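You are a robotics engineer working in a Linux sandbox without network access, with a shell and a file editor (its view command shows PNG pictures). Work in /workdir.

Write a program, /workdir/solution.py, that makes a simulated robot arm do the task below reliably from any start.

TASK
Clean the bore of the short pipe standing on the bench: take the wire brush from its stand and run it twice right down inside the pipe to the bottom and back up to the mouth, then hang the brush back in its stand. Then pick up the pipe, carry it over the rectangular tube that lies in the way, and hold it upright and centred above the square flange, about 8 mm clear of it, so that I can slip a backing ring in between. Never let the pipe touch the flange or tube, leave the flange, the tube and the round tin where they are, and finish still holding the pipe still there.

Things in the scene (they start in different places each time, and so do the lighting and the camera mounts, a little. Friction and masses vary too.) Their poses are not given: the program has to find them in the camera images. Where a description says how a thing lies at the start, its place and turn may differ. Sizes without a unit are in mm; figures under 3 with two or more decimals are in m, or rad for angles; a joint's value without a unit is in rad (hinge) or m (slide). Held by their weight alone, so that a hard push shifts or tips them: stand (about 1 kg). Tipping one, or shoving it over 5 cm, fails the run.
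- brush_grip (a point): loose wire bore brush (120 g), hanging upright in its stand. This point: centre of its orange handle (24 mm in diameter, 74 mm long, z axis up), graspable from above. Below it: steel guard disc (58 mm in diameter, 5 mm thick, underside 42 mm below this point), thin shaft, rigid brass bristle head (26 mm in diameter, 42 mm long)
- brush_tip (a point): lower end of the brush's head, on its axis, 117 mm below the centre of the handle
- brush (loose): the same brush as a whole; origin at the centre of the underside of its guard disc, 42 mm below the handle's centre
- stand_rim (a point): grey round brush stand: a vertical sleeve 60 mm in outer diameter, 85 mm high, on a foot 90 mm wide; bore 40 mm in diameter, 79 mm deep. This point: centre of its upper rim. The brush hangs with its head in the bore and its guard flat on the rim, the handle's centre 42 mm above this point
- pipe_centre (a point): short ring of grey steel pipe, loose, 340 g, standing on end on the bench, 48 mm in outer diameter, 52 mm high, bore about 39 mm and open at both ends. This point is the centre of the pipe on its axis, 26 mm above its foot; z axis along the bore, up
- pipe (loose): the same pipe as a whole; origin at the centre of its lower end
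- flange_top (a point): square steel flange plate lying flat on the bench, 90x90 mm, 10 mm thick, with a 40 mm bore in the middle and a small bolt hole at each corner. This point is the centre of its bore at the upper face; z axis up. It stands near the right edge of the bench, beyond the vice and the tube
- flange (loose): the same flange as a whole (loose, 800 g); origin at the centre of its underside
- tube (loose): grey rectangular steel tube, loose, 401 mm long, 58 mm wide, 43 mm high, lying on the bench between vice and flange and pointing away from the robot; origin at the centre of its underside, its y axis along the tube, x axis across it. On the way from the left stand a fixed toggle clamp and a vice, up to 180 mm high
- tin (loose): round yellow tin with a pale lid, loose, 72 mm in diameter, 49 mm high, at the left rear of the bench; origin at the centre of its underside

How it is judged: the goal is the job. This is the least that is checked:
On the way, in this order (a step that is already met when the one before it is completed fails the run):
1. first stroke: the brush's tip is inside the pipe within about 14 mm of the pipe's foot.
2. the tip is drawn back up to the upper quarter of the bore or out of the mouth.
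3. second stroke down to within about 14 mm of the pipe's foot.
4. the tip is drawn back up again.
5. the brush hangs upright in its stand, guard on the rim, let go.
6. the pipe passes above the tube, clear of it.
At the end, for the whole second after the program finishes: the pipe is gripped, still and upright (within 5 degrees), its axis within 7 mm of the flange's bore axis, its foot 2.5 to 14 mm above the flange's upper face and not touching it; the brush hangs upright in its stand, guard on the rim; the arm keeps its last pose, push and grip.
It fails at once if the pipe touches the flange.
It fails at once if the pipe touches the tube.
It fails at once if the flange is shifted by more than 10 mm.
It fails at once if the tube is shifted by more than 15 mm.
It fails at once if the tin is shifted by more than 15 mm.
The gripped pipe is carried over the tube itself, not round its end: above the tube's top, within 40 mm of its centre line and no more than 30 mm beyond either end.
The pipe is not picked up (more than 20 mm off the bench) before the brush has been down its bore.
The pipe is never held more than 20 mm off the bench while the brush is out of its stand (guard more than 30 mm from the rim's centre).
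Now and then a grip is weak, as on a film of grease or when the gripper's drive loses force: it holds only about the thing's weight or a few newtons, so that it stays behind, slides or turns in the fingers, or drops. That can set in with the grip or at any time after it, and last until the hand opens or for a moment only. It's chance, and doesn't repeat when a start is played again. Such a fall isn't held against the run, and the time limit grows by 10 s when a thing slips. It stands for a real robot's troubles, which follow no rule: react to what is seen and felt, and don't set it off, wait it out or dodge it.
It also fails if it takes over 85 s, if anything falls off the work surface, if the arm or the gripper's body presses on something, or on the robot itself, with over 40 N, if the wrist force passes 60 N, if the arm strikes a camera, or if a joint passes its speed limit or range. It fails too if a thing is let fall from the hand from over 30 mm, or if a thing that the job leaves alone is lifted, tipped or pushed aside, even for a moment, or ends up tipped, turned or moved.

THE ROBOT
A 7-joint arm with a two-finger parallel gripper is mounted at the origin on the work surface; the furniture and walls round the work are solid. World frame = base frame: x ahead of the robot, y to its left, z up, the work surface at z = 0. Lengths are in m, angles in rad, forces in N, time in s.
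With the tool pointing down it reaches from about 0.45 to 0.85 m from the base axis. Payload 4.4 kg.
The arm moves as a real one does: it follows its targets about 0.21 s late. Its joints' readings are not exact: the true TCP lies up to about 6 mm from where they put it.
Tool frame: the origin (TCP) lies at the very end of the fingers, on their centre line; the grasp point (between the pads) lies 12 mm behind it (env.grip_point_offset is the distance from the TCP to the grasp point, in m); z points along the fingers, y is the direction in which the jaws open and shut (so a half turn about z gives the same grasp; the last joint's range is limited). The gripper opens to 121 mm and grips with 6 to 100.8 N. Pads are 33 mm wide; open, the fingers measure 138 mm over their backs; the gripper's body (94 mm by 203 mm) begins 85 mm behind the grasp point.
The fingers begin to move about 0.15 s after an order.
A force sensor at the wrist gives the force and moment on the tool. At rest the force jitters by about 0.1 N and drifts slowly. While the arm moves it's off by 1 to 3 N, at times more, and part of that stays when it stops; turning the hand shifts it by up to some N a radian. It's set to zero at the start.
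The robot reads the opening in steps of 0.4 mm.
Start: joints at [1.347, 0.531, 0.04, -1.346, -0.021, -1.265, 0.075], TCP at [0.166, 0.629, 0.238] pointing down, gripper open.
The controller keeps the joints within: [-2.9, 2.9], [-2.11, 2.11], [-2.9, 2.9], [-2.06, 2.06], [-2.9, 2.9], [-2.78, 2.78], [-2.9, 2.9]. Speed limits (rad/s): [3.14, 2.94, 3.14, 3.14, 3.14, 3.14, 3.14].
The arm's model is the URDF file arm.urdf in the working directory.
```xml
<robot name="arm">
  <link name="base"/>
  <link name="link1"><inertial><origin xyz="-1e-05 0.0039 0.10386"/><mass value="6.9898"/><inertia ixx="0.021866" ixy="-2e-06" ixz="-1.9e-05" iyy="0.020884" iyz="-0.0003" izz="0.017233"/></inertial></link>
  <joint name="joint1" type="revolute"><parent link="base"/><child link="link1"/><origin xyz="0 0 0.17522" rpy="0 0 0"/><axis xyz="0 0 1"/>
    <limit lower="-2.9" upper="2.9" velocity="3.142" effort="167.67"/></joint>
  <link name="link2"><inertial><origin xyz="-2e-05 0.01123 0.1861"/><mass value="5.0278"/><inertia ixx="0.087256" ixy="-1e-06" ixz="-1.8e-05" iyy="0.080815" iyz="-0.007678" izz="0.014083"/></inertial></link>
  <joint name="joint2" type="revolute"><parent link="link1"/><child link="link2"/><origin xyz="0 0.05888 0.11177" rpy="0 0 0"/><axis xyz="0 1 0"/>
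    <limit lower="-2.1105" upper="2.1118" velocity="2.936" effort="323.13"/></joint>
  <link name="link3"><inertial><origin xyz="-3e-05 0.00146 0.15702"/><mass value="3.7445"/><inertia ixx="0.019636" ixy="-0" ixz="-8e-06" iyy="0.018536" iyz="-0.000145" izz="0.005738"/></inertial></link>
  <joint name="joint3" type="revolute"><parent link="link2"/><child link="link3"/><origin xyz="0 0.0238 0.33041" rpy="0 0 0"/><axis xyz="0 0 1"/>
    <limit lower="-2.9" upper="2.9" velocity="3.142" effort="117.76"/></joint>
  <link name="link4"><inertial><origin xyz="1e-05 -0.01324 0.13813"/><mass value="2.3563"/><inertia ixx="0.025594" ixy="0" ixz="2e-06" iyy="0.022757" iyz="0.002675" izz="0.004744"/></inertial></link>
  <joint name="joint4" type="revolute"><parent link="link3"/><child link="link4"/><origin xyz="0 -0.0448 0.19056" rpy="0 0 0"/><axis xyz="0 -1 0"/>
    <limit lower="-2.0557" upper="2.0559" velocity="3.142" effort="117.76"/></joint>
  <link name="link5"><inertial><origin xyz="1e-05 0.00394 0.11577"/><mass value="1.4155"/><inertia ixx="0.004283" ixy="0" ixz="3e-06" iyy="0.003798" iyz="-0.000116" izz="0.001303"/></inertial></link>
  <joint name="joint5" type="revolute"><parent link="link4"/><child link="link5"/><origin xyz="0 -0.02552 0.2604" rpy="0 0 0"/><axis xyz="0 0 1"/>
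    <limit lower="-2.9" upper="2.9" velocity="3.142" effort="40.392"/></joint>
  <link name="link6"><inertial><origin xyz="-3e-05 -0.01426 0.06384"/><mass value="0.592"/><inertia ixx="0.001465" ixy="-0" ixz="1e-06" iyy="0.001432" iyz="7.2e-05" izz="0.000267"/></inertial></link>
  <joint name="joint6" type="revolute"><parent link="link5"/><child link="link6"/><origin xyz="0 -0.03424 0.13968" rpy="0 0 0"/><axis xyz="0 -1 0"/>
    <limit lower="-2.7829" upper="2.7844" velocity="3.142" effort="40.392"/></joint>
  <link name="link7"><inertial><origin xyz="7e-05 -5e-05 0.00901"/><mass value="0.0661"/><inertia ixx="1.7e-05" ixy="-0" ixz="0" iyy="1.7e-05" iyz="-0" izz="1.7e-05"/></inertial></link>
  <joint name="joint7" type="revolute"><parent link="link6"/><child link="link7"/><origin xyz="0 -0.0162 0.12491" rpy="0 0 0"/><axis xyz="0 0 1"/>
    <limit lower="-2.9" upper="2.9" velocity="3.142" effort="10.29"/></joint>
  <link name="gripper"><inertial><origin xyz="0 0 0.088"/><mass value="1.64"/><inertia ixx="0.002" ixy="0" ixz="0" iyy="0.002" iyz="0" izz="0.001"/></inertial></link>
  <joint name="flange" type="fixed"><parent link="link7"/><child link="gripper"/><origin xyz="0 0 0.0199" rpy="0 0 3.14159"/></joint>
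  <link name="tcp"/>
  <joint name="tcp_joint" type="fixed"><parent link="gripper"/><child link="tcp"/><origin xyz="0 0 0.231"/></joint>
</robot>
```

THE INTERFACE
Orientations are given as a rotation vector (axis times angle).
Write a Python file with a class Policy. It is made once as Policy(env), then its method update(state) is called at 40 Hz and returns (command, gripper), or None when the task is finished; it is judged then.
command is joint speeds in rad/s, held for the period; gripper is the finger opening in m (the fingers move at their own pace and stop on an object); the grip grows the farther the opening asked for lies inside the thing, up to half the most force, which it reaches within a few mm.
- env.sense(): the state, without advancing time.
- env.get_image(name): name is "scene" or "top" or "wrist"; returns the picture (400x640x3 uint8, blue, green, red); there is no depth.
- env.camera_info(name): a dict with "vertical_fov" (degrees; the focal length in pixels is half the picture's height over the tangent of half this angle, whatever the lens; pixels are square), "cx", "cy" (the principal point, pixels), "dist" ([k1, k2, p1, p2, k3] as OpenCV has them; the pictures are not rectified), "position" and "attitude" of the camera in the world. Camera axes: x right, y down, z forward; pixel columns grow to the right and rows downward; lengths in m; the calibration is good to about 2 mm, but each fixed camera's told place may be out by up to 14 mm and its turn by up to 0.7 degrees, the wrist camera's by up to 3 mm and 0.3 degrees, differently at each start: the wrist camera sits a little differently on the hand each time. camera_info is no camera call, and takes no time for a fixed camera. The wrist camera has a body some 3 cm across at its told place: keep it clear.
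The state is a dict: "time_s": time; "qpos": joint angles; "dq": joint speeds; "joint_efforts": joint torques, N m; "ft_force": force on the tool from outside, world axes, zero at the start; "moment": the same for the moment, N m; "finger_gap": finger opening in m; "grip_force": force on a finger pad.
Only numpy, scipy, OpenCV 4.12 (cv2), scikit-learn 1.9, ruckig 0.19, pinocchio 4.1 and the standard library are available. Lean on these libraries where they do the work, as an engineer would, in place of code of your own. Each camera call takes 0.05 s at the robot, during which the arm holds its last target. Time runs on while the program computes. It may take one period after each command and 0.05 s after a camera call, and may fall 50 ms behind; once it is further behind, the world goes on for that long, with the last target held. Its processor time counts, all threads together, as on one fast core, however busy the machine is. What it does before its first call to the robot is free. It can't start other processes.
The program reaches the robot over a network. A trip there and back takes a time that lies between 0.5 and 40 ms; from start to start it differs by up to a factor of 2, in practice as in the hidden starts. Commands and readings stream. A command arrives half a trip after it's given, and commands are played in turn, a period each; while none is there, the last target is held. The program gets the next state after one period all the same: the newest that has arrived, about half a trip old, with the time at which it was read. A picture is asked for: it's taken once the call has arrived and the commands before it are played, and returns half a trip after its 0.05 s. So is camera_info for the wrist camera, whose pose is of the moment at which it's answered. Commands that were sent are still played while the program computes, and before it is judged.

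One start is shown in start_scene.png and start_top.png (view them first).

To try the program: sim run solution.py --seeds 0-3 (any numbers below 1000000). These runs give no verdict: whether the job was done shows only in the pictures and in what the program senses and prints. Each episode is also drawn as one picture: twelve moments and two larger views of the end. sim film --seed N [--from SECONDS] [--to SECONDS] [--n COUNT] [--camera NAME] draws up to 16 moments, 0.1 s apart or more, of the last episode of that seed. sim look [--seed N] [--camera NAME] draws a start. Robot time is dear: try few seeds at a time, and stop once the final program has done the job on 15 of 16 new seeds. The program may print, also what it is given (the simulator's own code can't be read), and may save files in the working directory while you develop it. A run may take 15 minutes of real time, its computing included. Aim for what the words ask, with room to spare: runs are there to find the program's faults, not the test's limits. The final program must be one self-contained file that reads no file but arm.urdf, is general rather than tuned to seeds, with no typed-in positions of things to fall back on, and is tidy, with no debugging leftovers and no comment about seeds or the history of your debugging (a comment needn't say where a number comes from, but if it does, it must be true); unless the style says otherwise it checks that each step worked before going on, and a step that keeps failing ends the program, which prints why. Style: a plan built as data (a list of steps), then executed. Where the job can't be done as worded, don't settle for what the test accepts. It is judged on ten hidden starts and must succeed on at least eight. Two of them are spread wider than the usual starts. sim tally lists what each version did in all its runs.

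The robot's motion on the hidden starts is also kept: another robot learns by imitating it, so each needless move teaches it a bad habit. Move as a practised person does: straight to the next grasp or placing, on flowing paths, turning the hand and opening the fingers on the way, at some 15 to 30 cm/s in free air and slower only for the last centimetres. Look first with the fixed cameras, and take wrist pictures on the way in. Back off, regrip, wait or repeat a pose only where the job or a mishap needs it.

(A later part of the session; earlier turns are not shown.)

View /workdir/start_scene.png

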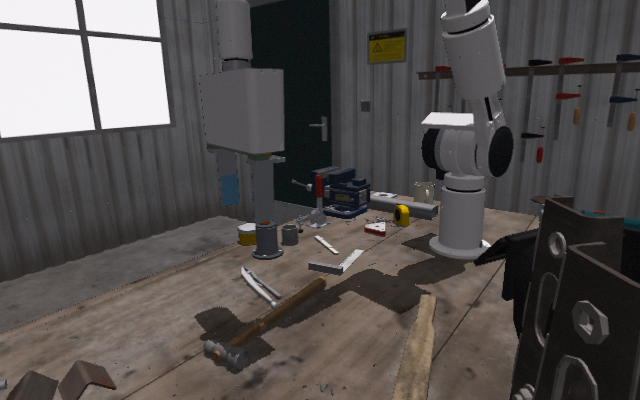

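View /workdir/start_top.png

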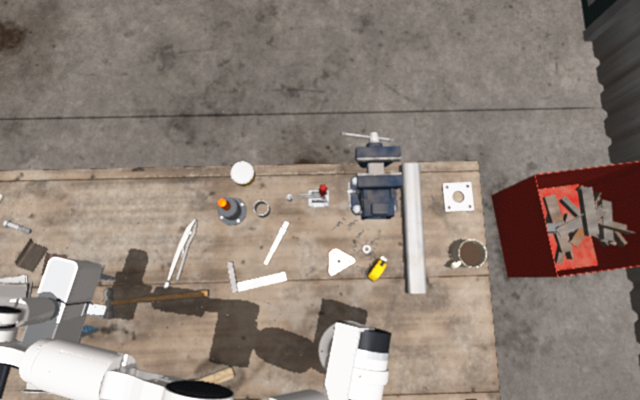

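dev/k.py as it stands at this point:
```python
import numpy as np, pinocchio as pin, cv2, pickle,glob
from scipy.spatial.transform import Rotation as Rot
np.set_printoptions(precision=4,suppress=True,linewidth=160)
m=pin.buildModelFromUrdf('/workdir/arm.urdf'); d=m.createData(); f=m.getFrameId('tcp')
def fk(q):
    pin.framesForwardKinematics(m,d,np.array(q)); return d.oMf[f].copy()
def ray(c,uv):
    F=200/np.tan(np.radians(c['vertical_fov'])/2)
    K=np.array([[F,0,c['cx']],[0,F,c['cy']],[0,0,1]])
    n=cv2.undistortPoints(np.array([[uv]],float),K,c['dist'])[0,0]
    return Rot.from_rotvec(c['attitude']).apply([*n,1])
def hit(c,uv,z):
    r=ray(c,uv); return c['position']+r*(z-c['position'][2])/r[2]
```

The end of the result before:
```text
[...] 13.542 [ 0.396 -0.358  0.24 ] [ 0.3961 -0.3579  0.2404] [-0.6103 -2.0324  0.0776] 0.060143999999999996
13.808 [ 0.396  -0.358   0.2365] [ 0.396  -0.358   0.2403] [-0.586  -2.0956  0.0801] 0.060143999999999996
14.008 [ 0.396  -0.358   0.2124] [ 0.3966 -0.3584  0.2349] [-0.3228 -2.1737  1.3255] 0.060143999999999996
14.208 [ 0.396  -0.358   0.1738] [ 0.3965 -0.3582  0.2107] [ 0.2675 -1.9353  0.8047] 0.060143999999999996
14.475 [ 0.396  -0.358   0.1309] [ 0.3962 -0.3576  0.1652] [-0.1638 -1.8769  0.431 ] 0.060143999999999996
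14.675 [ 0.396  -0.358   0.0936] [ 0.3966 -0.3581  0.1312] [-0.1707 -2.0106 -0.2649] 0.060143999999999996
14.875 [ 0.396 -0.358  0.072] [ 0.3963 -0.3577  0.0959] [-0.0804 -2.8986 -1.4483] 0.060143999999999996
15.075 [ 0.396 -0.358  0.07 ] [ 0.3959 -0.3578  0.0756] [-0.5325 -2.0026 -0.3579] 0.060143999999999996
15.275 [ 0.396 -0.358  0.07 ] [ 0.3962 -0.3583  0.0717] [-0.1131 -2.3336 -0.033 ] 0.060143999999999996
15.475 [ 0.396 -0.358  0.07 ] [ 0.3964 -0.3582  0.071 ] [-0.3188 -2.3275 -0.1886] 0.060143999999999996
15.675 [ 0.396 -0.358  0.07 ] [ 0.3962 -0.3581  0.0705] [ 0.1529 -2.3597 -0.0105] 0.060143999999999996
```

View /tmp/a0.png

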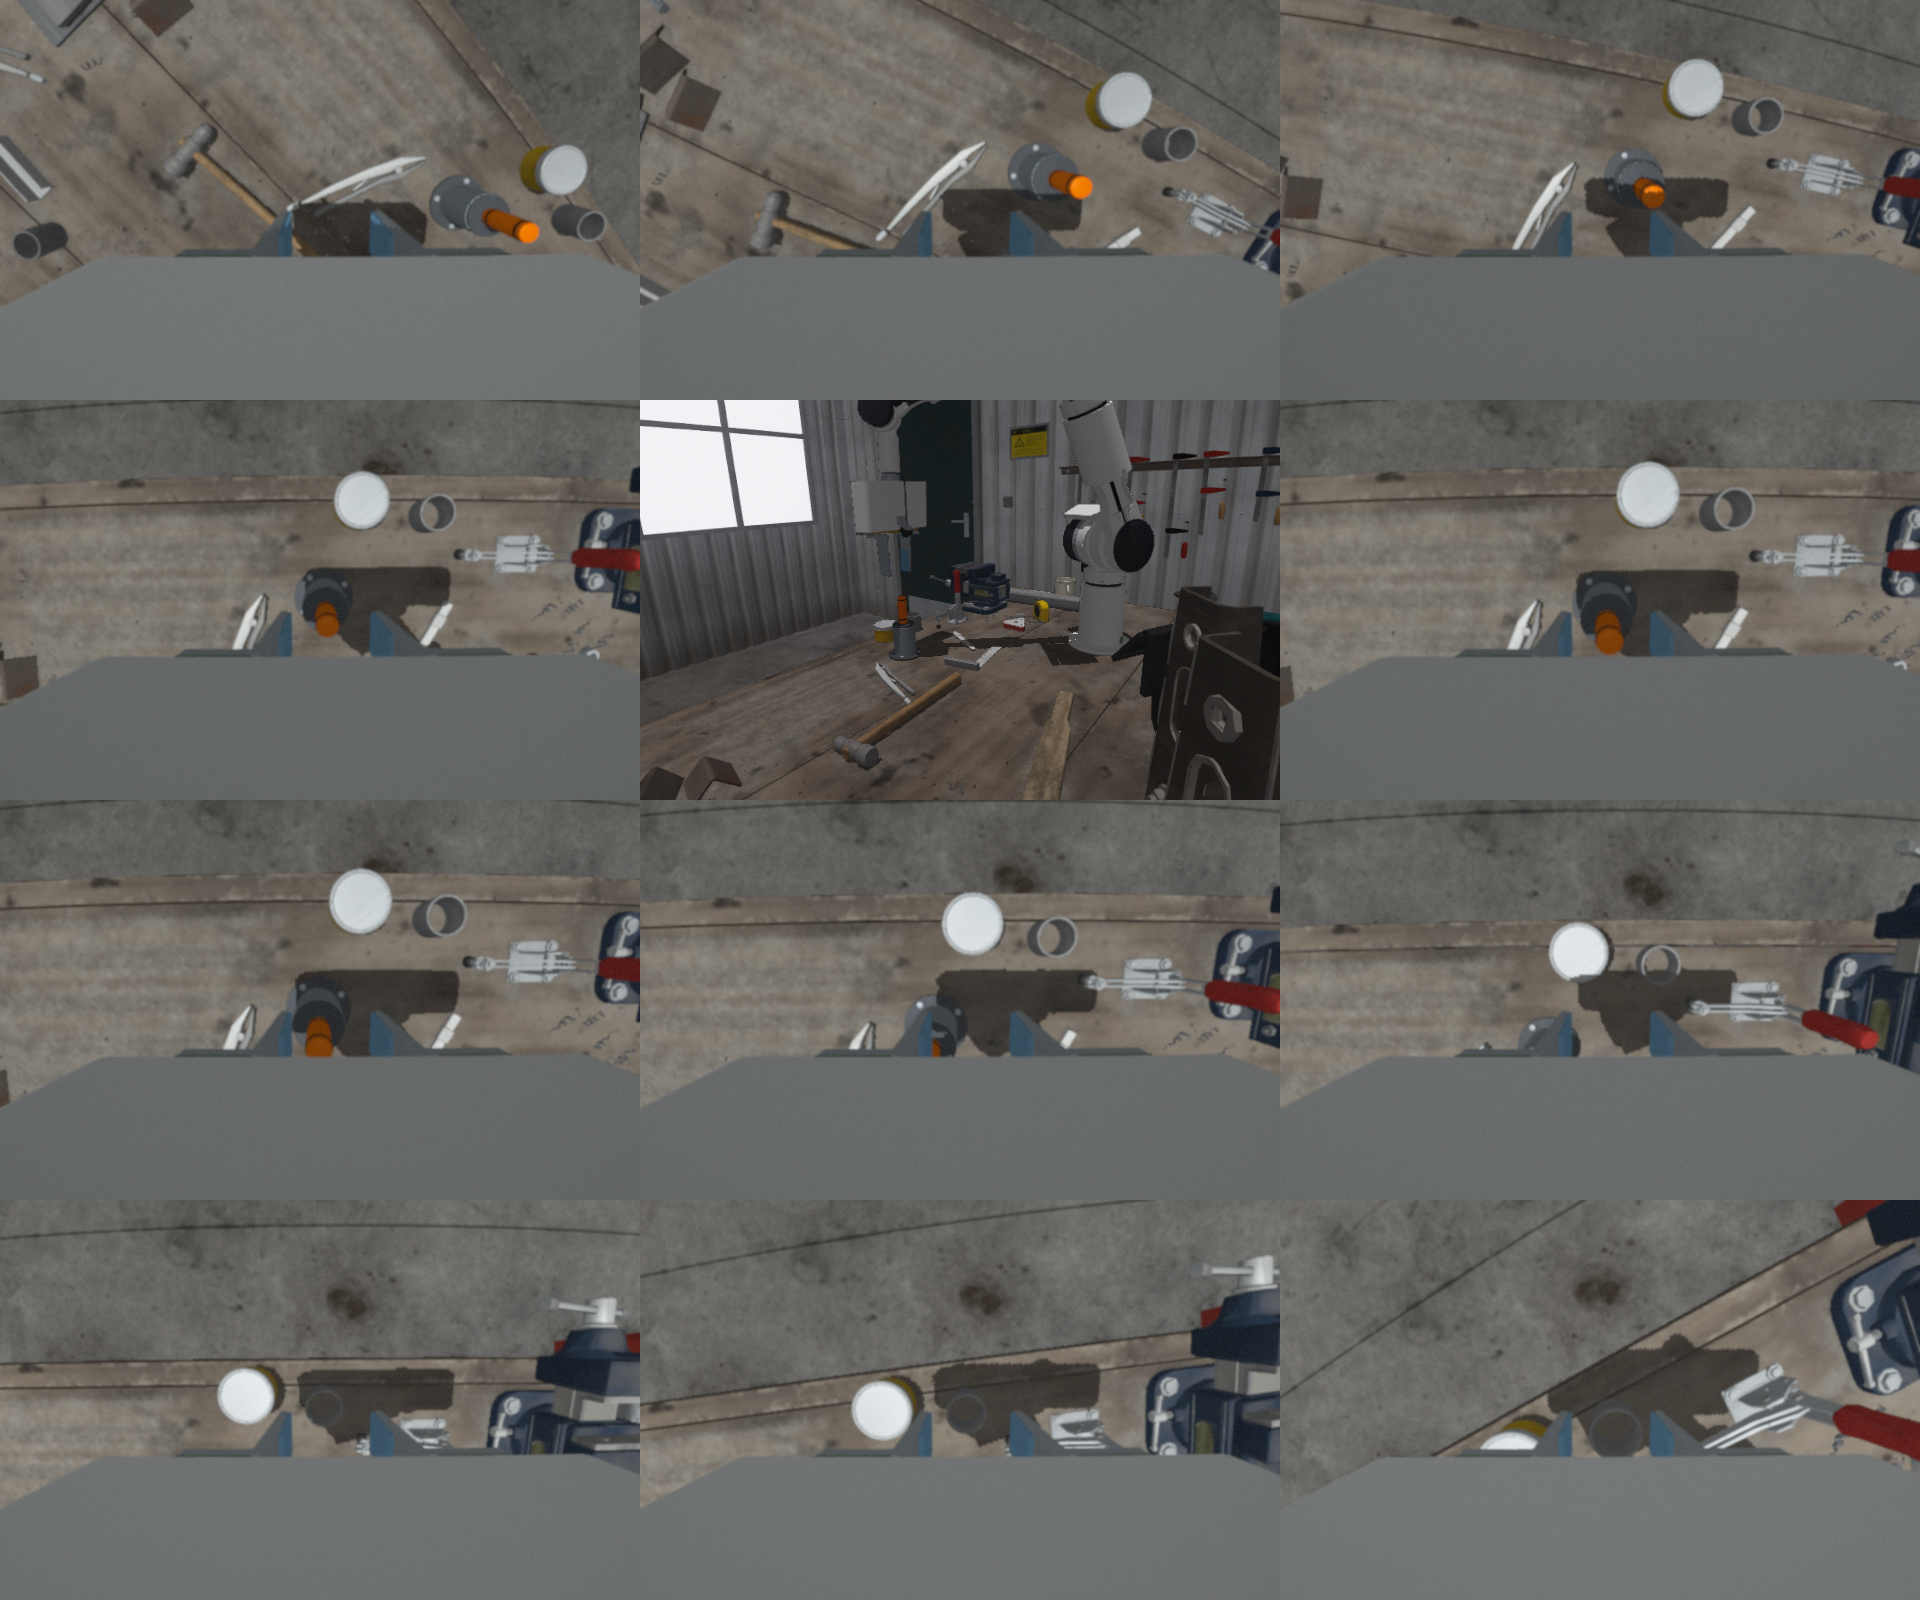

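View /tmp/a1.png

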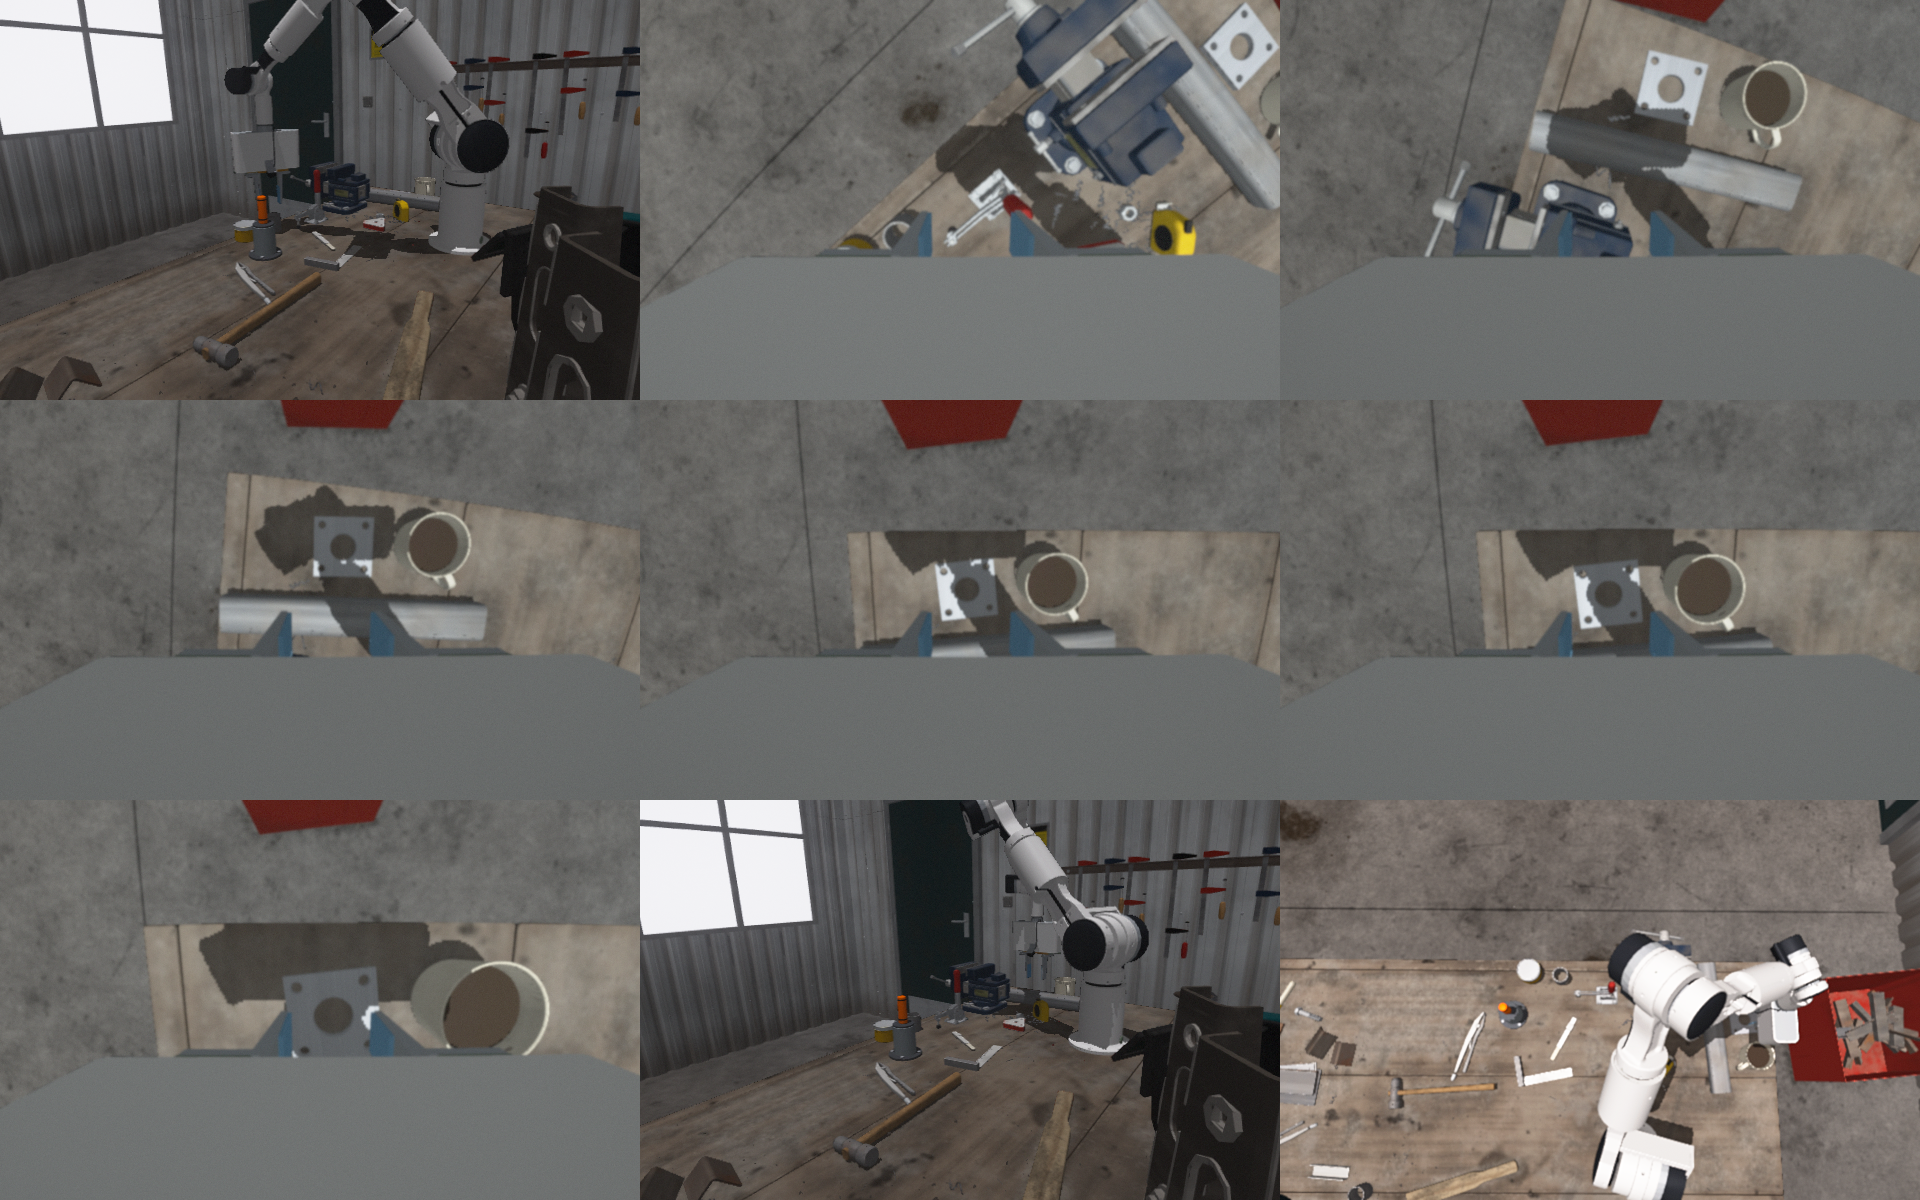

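```bash
cd /workdir/dev; cat >> k.py <<'E'
def proj(c,P):
    F=200/np.tan(np.radians(c['vertical_fov'])/2); R=Rot.from_rotvec(c['attitude']).as_matrix()
    p=(P-c['position'])@R; n=p[...,:2]/p[...,2:]; r=(n**2).sum(-1,keepdims=True)
    return n*(1+c['dist'][0]*r)*F+[c['cx'],c['cy']]
E
python3 -c "
from k import *
import itertools
log,pics=pickle.load(open('p1.pkl','rb'))
D=pickle.load(open(glob.glob('p0*')[0],'rb'))
L=[(p[2],p[4],p[5]['qpos']) for p in pics if p[0]!='wrist']+[(*D['scene'],D['state']['qpos'])]
out=[]
for im,c,q in L:
    T=fk(q); W=lambda P:np.array(P)@T.rotation.T+T.translation
    u=proj(c,W([0,0,-.11])); S=5
    o=cv2.resize(cv2.getRectSubPix(im,(130,130),tuple(u)),None,fx=S,fy=S,interpolation=cv2.INTER_CUBIC)
    o=np.clip(o*1.4,0,255).astype(np.uint8) if c['vertical_fov']>52 else o
    px=lambda P:tuple(((proj(c,W(P))-u+65)*S).astype(int))
    B=[[.047,.1015,-.097],[-.047,.1015,-.097],[-.047,-.1015,-.097],[.047,-.1015,-.097]]
    for i in range(4): cv2.line(o,px(B[i]),px(B[i-1]),(0,0,255) if i==0 else (0,255,0),1)
    cv2.line(o,px([0,0,0]),px([0,0,-.231]),(255,255,0),1); cv2.circle(o,px([.067,-.012,-.211]),4,(0,0,255))
    out.append(o)
cv2.imwrite('/tmp/a.png',np.vstack([np.hstack(out[:3]),np.hstack(out[3:6])]))
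"
```

View /tmp/a.png

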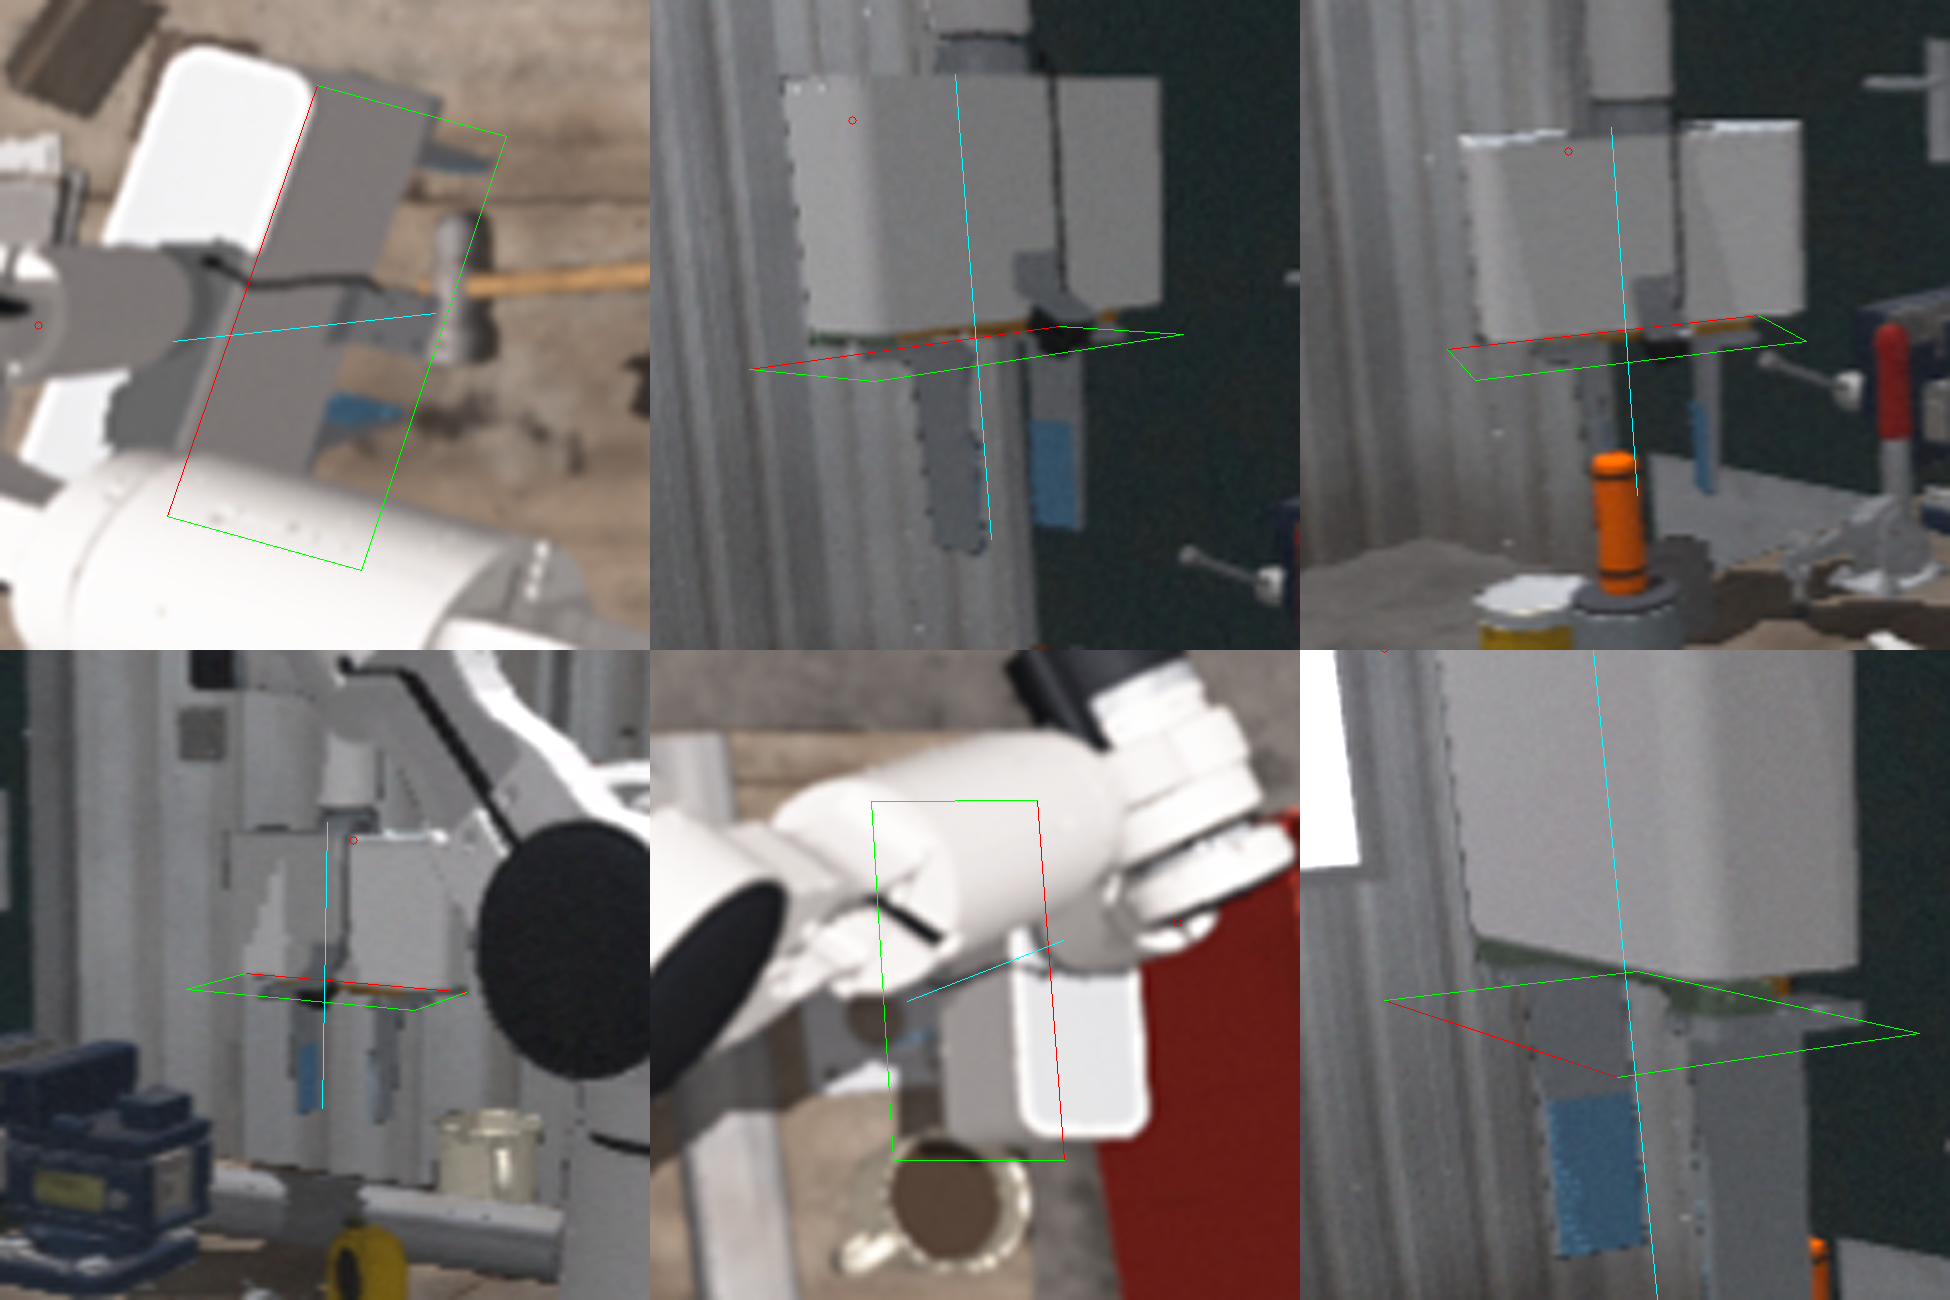

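```bash
cd /workdir/dev; cat > t2.py <<'E'
from k import *
log,pics=pickle.load(open('p1.pkl','rb'))
S={round(s['time_s'],4):s['qpos'] for s,_ in log}
for p in pics:
    for s in (p[3],p[5]): S[round(s['time_s'],4)]=s['qpos']
ts=np.array(sorted(S)); Q=np.array([S[t] for t in ts])
p=pics[1]; X=fk(p[5]['qpos']).inverse()*pin.SE3(Rot.from_rotvec(p[4]['attitude']).as_matrix(),p[4]['position'])
def cam(c,t):
    T=fk([np.interp(t,ts,Q[:,j]) for j in range(7)])*X
    return dict(c,position=T.translation,attitude=Rot.from_matrix(T.rotation).as_rotvec())
def tin(im,c):
    xs=np.arange(-.06,.06,.0005); X_,Y=np.meshgrid(.543+xs,.319+xs); uv=proj(c,np.stack([X_,Y,X_*0+.049],-1)).astype(np.float32)
    o=cv2.remap(im,uv,None,cv2.INTER_LINEAR)[...,0]; m=(o>150).astype(np.uint8)
    cs=max(cv2.findContours(m,0,1)[0],key=len); (x,y),(a,b),_=cv2.fitEllipse(cs); return np.array([x*.5-60,y*.5-60,a/2,b/2])
W=[p for p in pics if p[0]=='wrist']
for p in W[1:10]:
    print(p[1],p[3]['time_s'],[tin(p[2],cam(p[4],p[3]['time_s']-dt))[:2].round(1) for dt in (0,.025,.05,.075)],tin(p[2],cam(p[4],p[3]['time_s']))[2:])
o=[]
for i in (4,9,11,14,15,17):
    im=W[i][2][100:270,200:460].astype(np.float32); L=np.log(cv2.GaussianBlur(im,(0,0),.7)+5)
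    a=np.clip((L[...,0]-L[...,2])*400+160,0,255); b=np.clip((L[...,0]-3.3)*130,0,255)
    o.append(np.hstack([np.clip(im*1.6,0,255),np.dstack([a]*3),np.dstack([b]*3)]))
cv2.imwrite('/tmp/a.png',cv2.resize(np.vstack(o).astype(np.uint8),None,fx=1.8,fy=1.8))
E
python3 t2.py
```

View /tmp/a.png

```text
1.2167 1.275 [array([-16.9, -16.4]), array([-16. ,  -6.7]), array([-15.3,   3.2]), array([-14.8,  13. ])] [67.3862 69.398 ]
1.7083 1.7667 [array([-13.6, -12.9]), array([-14.5,  -4.9]), array([-15.4,   3.2]), array([-16.4,  11.4])] [67.6927 69.1092]
2.1 2.1667 [array([-11.6,  -9.3]), array([-13. ,  -3.9]), array([-14.5,   1.5]), array([-16.,   7.])] [67.9249 68.9799]
3.3167 3.3833 [array([-14.6,   3.2]), array([-14.6,   3.2]), array([-14.6,   3.2]), array([-14.6,   3.2])] [68.5635 69.2142]
4.5917 4.65 [array([-14.3,   3.1]), array([-14.3,   3.1]), array([-14.2,   3.1]), array([-14.2,   3.1])] [68.8399 69.2236]
5.0083 5.075 [array([-10.2,  -2.8]), array([-11.9,  -0.3]), array([-13.6,   2.1]), array([-15.3,   4.3])] [68.9904 69.3884]
5.3 5.3667 [array([-7. , -5.6]), array([-10.1,  -1.9]), array([-13.2,   1.7]), array([-16.2,   5.2])] [69.7321 69.8131]
5.5917 5.6583 [array([-5.1, -6. ]), array([-8.4, -2. ]), array([-11.6,   1.9]), array([-14.8,   5.7])] [65.8376 71.14  ]
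6.8333 6.8917 [array([-14.7,   3.1]), array([-14.8,   3.1]), array([-14.8,   3.2]), array([-14.8,   3.2])] [70.1894 71.1162]
```

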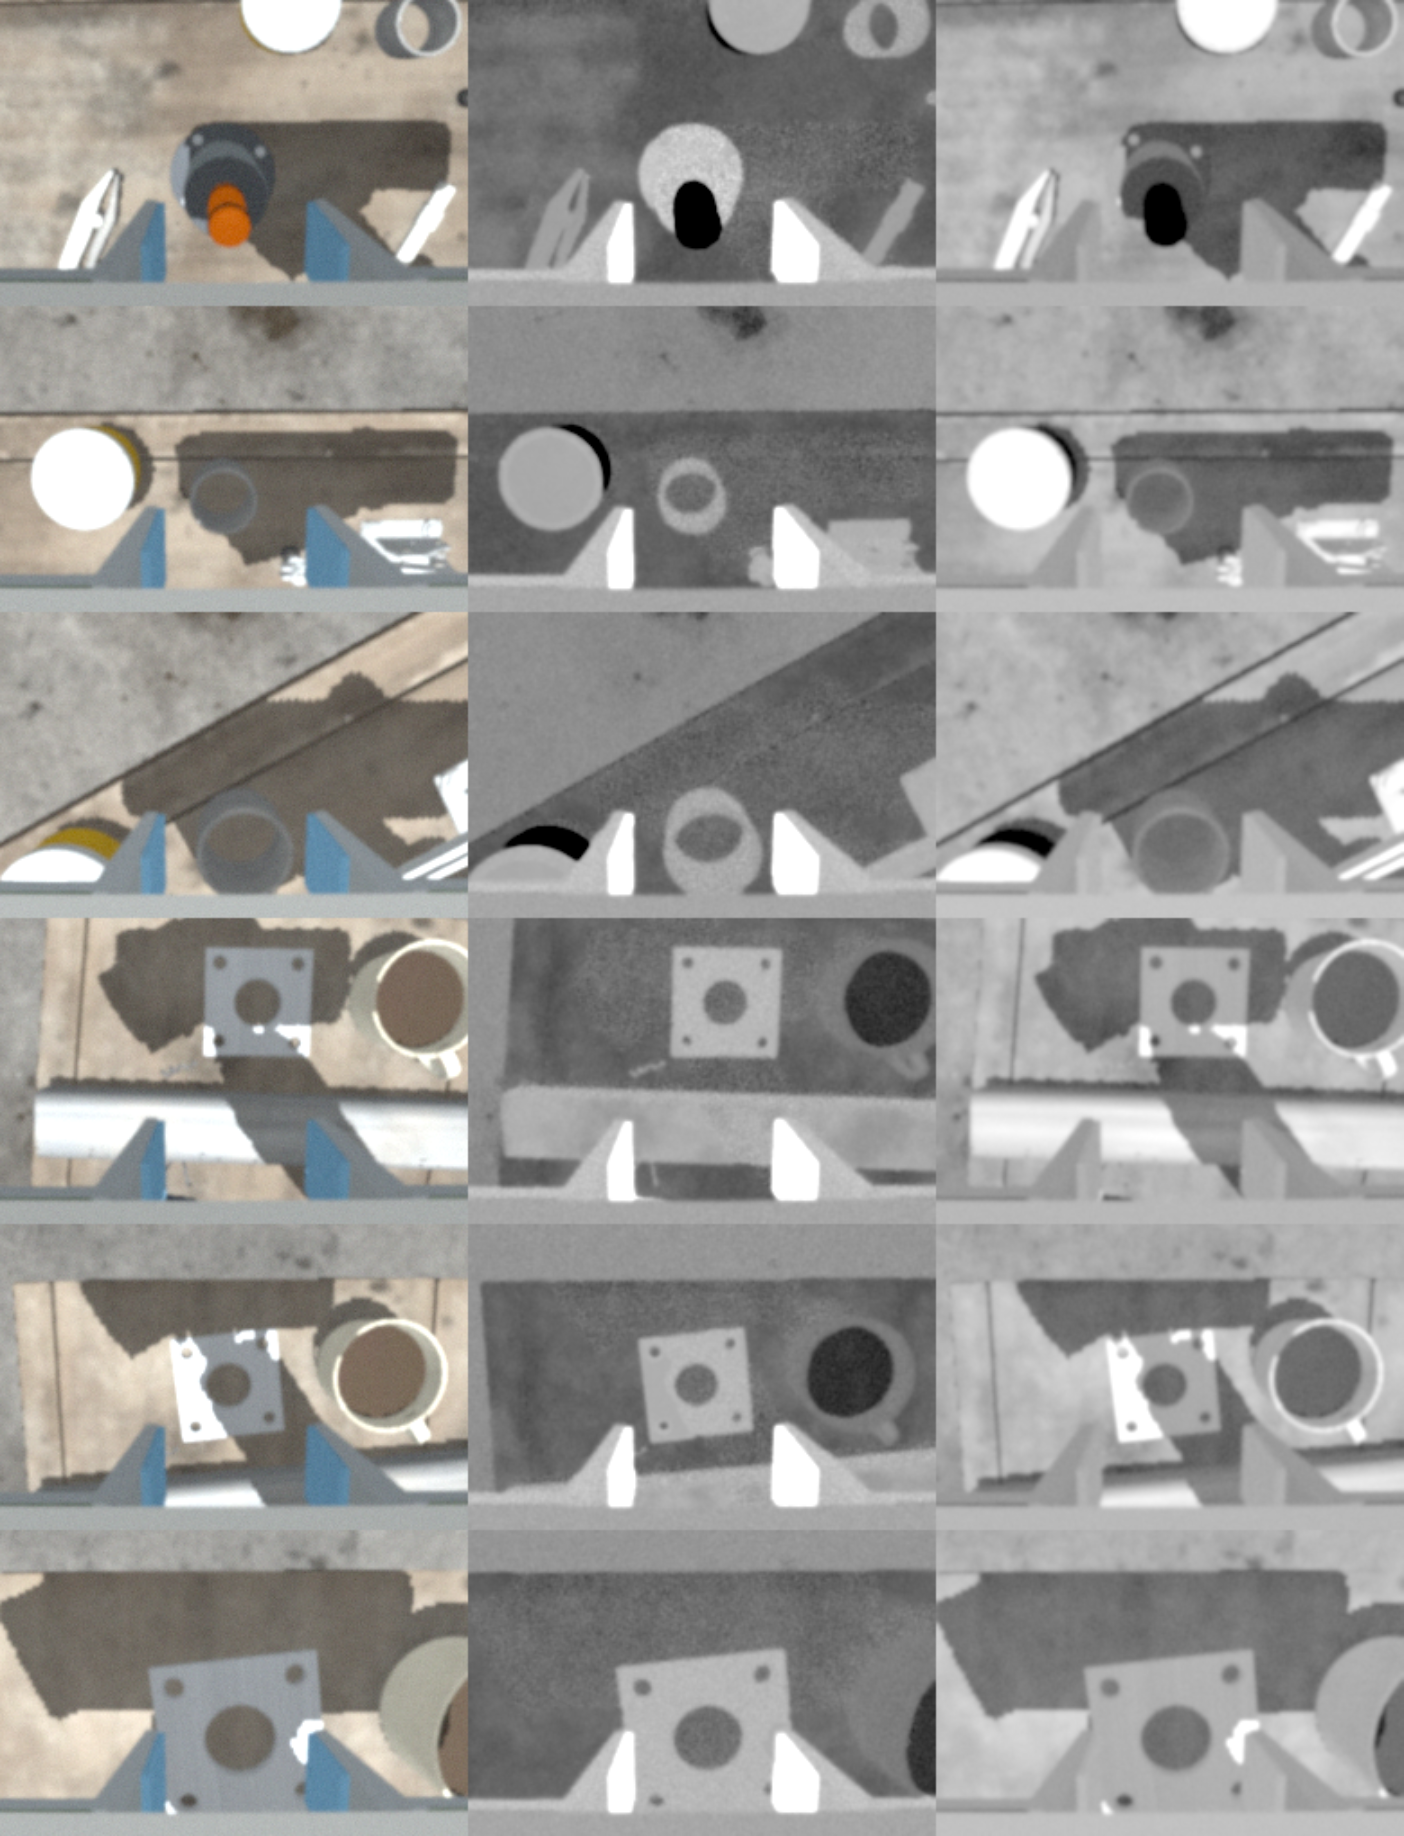

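```bash
cd /workdir/dev; cat > t3.py <<'E'
from k import *
from scipy.optimize import minimize,least_squares
from scipy import signal
for z in (0.022,0.11,0.23):
  for q3 in (-1,-.6,-.3,0,.3,.6,1):
    def res(x):
        q=np.array([x[0],x[1],q3,-2.04,x[2],x[3],0]);T=fk(q); return [T.translation[2]-z,T.translation[1],*T.rotation[:2,2]]
    r=least_squares(res,[0,.5,0,-.7]); x=r.x; print(z,q3,fk([x[0],x[1],q3,-2.04,x[2],x[3],0]).translation,x)
log,pics=pickle.load(open('p1.pkl','rb'))
t=np.array([s['time_s'] for s,_ in log]); qc=np.array([q for _,q in log]); qa=np.array([s['qpos'] for s,_ in log])
ts=np.arange(0,t[-1],.005); 
# command reached by the time of the next state, pauses ignored
tt=[];qq=[]
for i in range(len(t)-1):
    tt+= [t[i+1]-.025,t[i+1]-1e-6]; qq+=[qc[i],qc[i+1]]
qq=np.array(qq)
for j in (0,1,3):
    u=np.interp(ts,tt,qq[:,j]); 
    def res(p):
        y=signal.lsim(([1],[p[1],p[2],1]),u-u[0],ts)[1]+u[0]; return np.interp(t-p[0],ts,y)-qa[:,j]
    r=least_squares(res,[.05,.005,.15],bounds=([0,1e-5,0],[1,1,1])); print(j,r.x,np.std(r.fun))
E
python3 t3.py
```

```text
0.022 -1 [ 0.3904 -0.      0.022 ] [ 0.7031  0.8882  1.0517 -0.8511]
0.022 -0.6 [0.4192 0.     0.022 ] [ 0.5048  0.6639  0.6347 -0.6271]
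0.022 -0.3 [0.4494 0.     0.022 ] [ 0.3026  0.576   0.3042 -0.5673]
0.022 0 [ 0.4818 -0.      0.022 ] [ 0.0791  0.5346 -0.     -0.567 ]
0.022 0.3 [0.5129 0.     0.022 ] [-0.1491  0.5295 -0.2643 -0.6083]
0.022 0.6 [ 0.5405 -0.      0.022 ] [-0.3702  0.5595 -0.493  -0.6858]
0.022 1 [0.5699 0.     0.022 ] [-0.6359  0.6682 -0.7598 -0.8586]
0.11 -1 [ 0.3684 -0.      0.11  ] [ 0.7994  0.621   0.6983 -0.8656]
0.11 -0.6 [0.3993 0.     0.11  ] [ 0.5578  0.4409  0.3563 -0.7626]
0.11 -0.3 [0.4255 0.     0.11  ] [ 0.3264  0.3758  0.1602 -0.7475]
0.11 0 [0.4527 0.     0.11  ] [ 0.0842  0.3462  0.     -0.7554]
0.11 0.3 [0.4796 0.     0.11  ] [-0.1553  0.3425 -0.1419 -0.7783]
0.11 0.6 [0.5052 0.     0.11  ] [-0.3849  0.3639 -0.2794 -0.8167]
0.11 1 [0.5352 0.     0.11  ] [-0.6634  0.4441 -0.4765 -0.908 ]
0.23 -1 [0.3106 0.     0.23  ] [ 1.1234  0.1359  0.1333 -1.0318]
0.23 -0.6 [0.3326 0.     0.23  ] [ 0.7138  0.0793  0.052  -1.0367]
0.23 -0.3 [ 0.3539 -0.      0.23  ] [ 0.4005  0.0642  0.022  -1.0403]
0.23 0 [0.3779 0.     0.23  ] [ 0.1009  0.058   0.     -1.0436]
0.23 0.3 [0.4026 0.     0.23  ] [-0.1821  0.0572 -0.0195 -1.047 ]
0.23 0.6 [0.4261 0.     0.23  ] [-0.4493  0.0617 -0.0401 -1.051 ]
0.23 1 [0.4533 0.     0.23  ] [-0.7815  0.0801 -0.0772 -1.0595]
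0 [0.0557 0.005  0.1487] 0.0005424059107753976
1 [0.095  0.0014 0.1103] 0.0006424288060725118
3 [0.0839 0.0014 0.1236] 0.0006381611287005326
```

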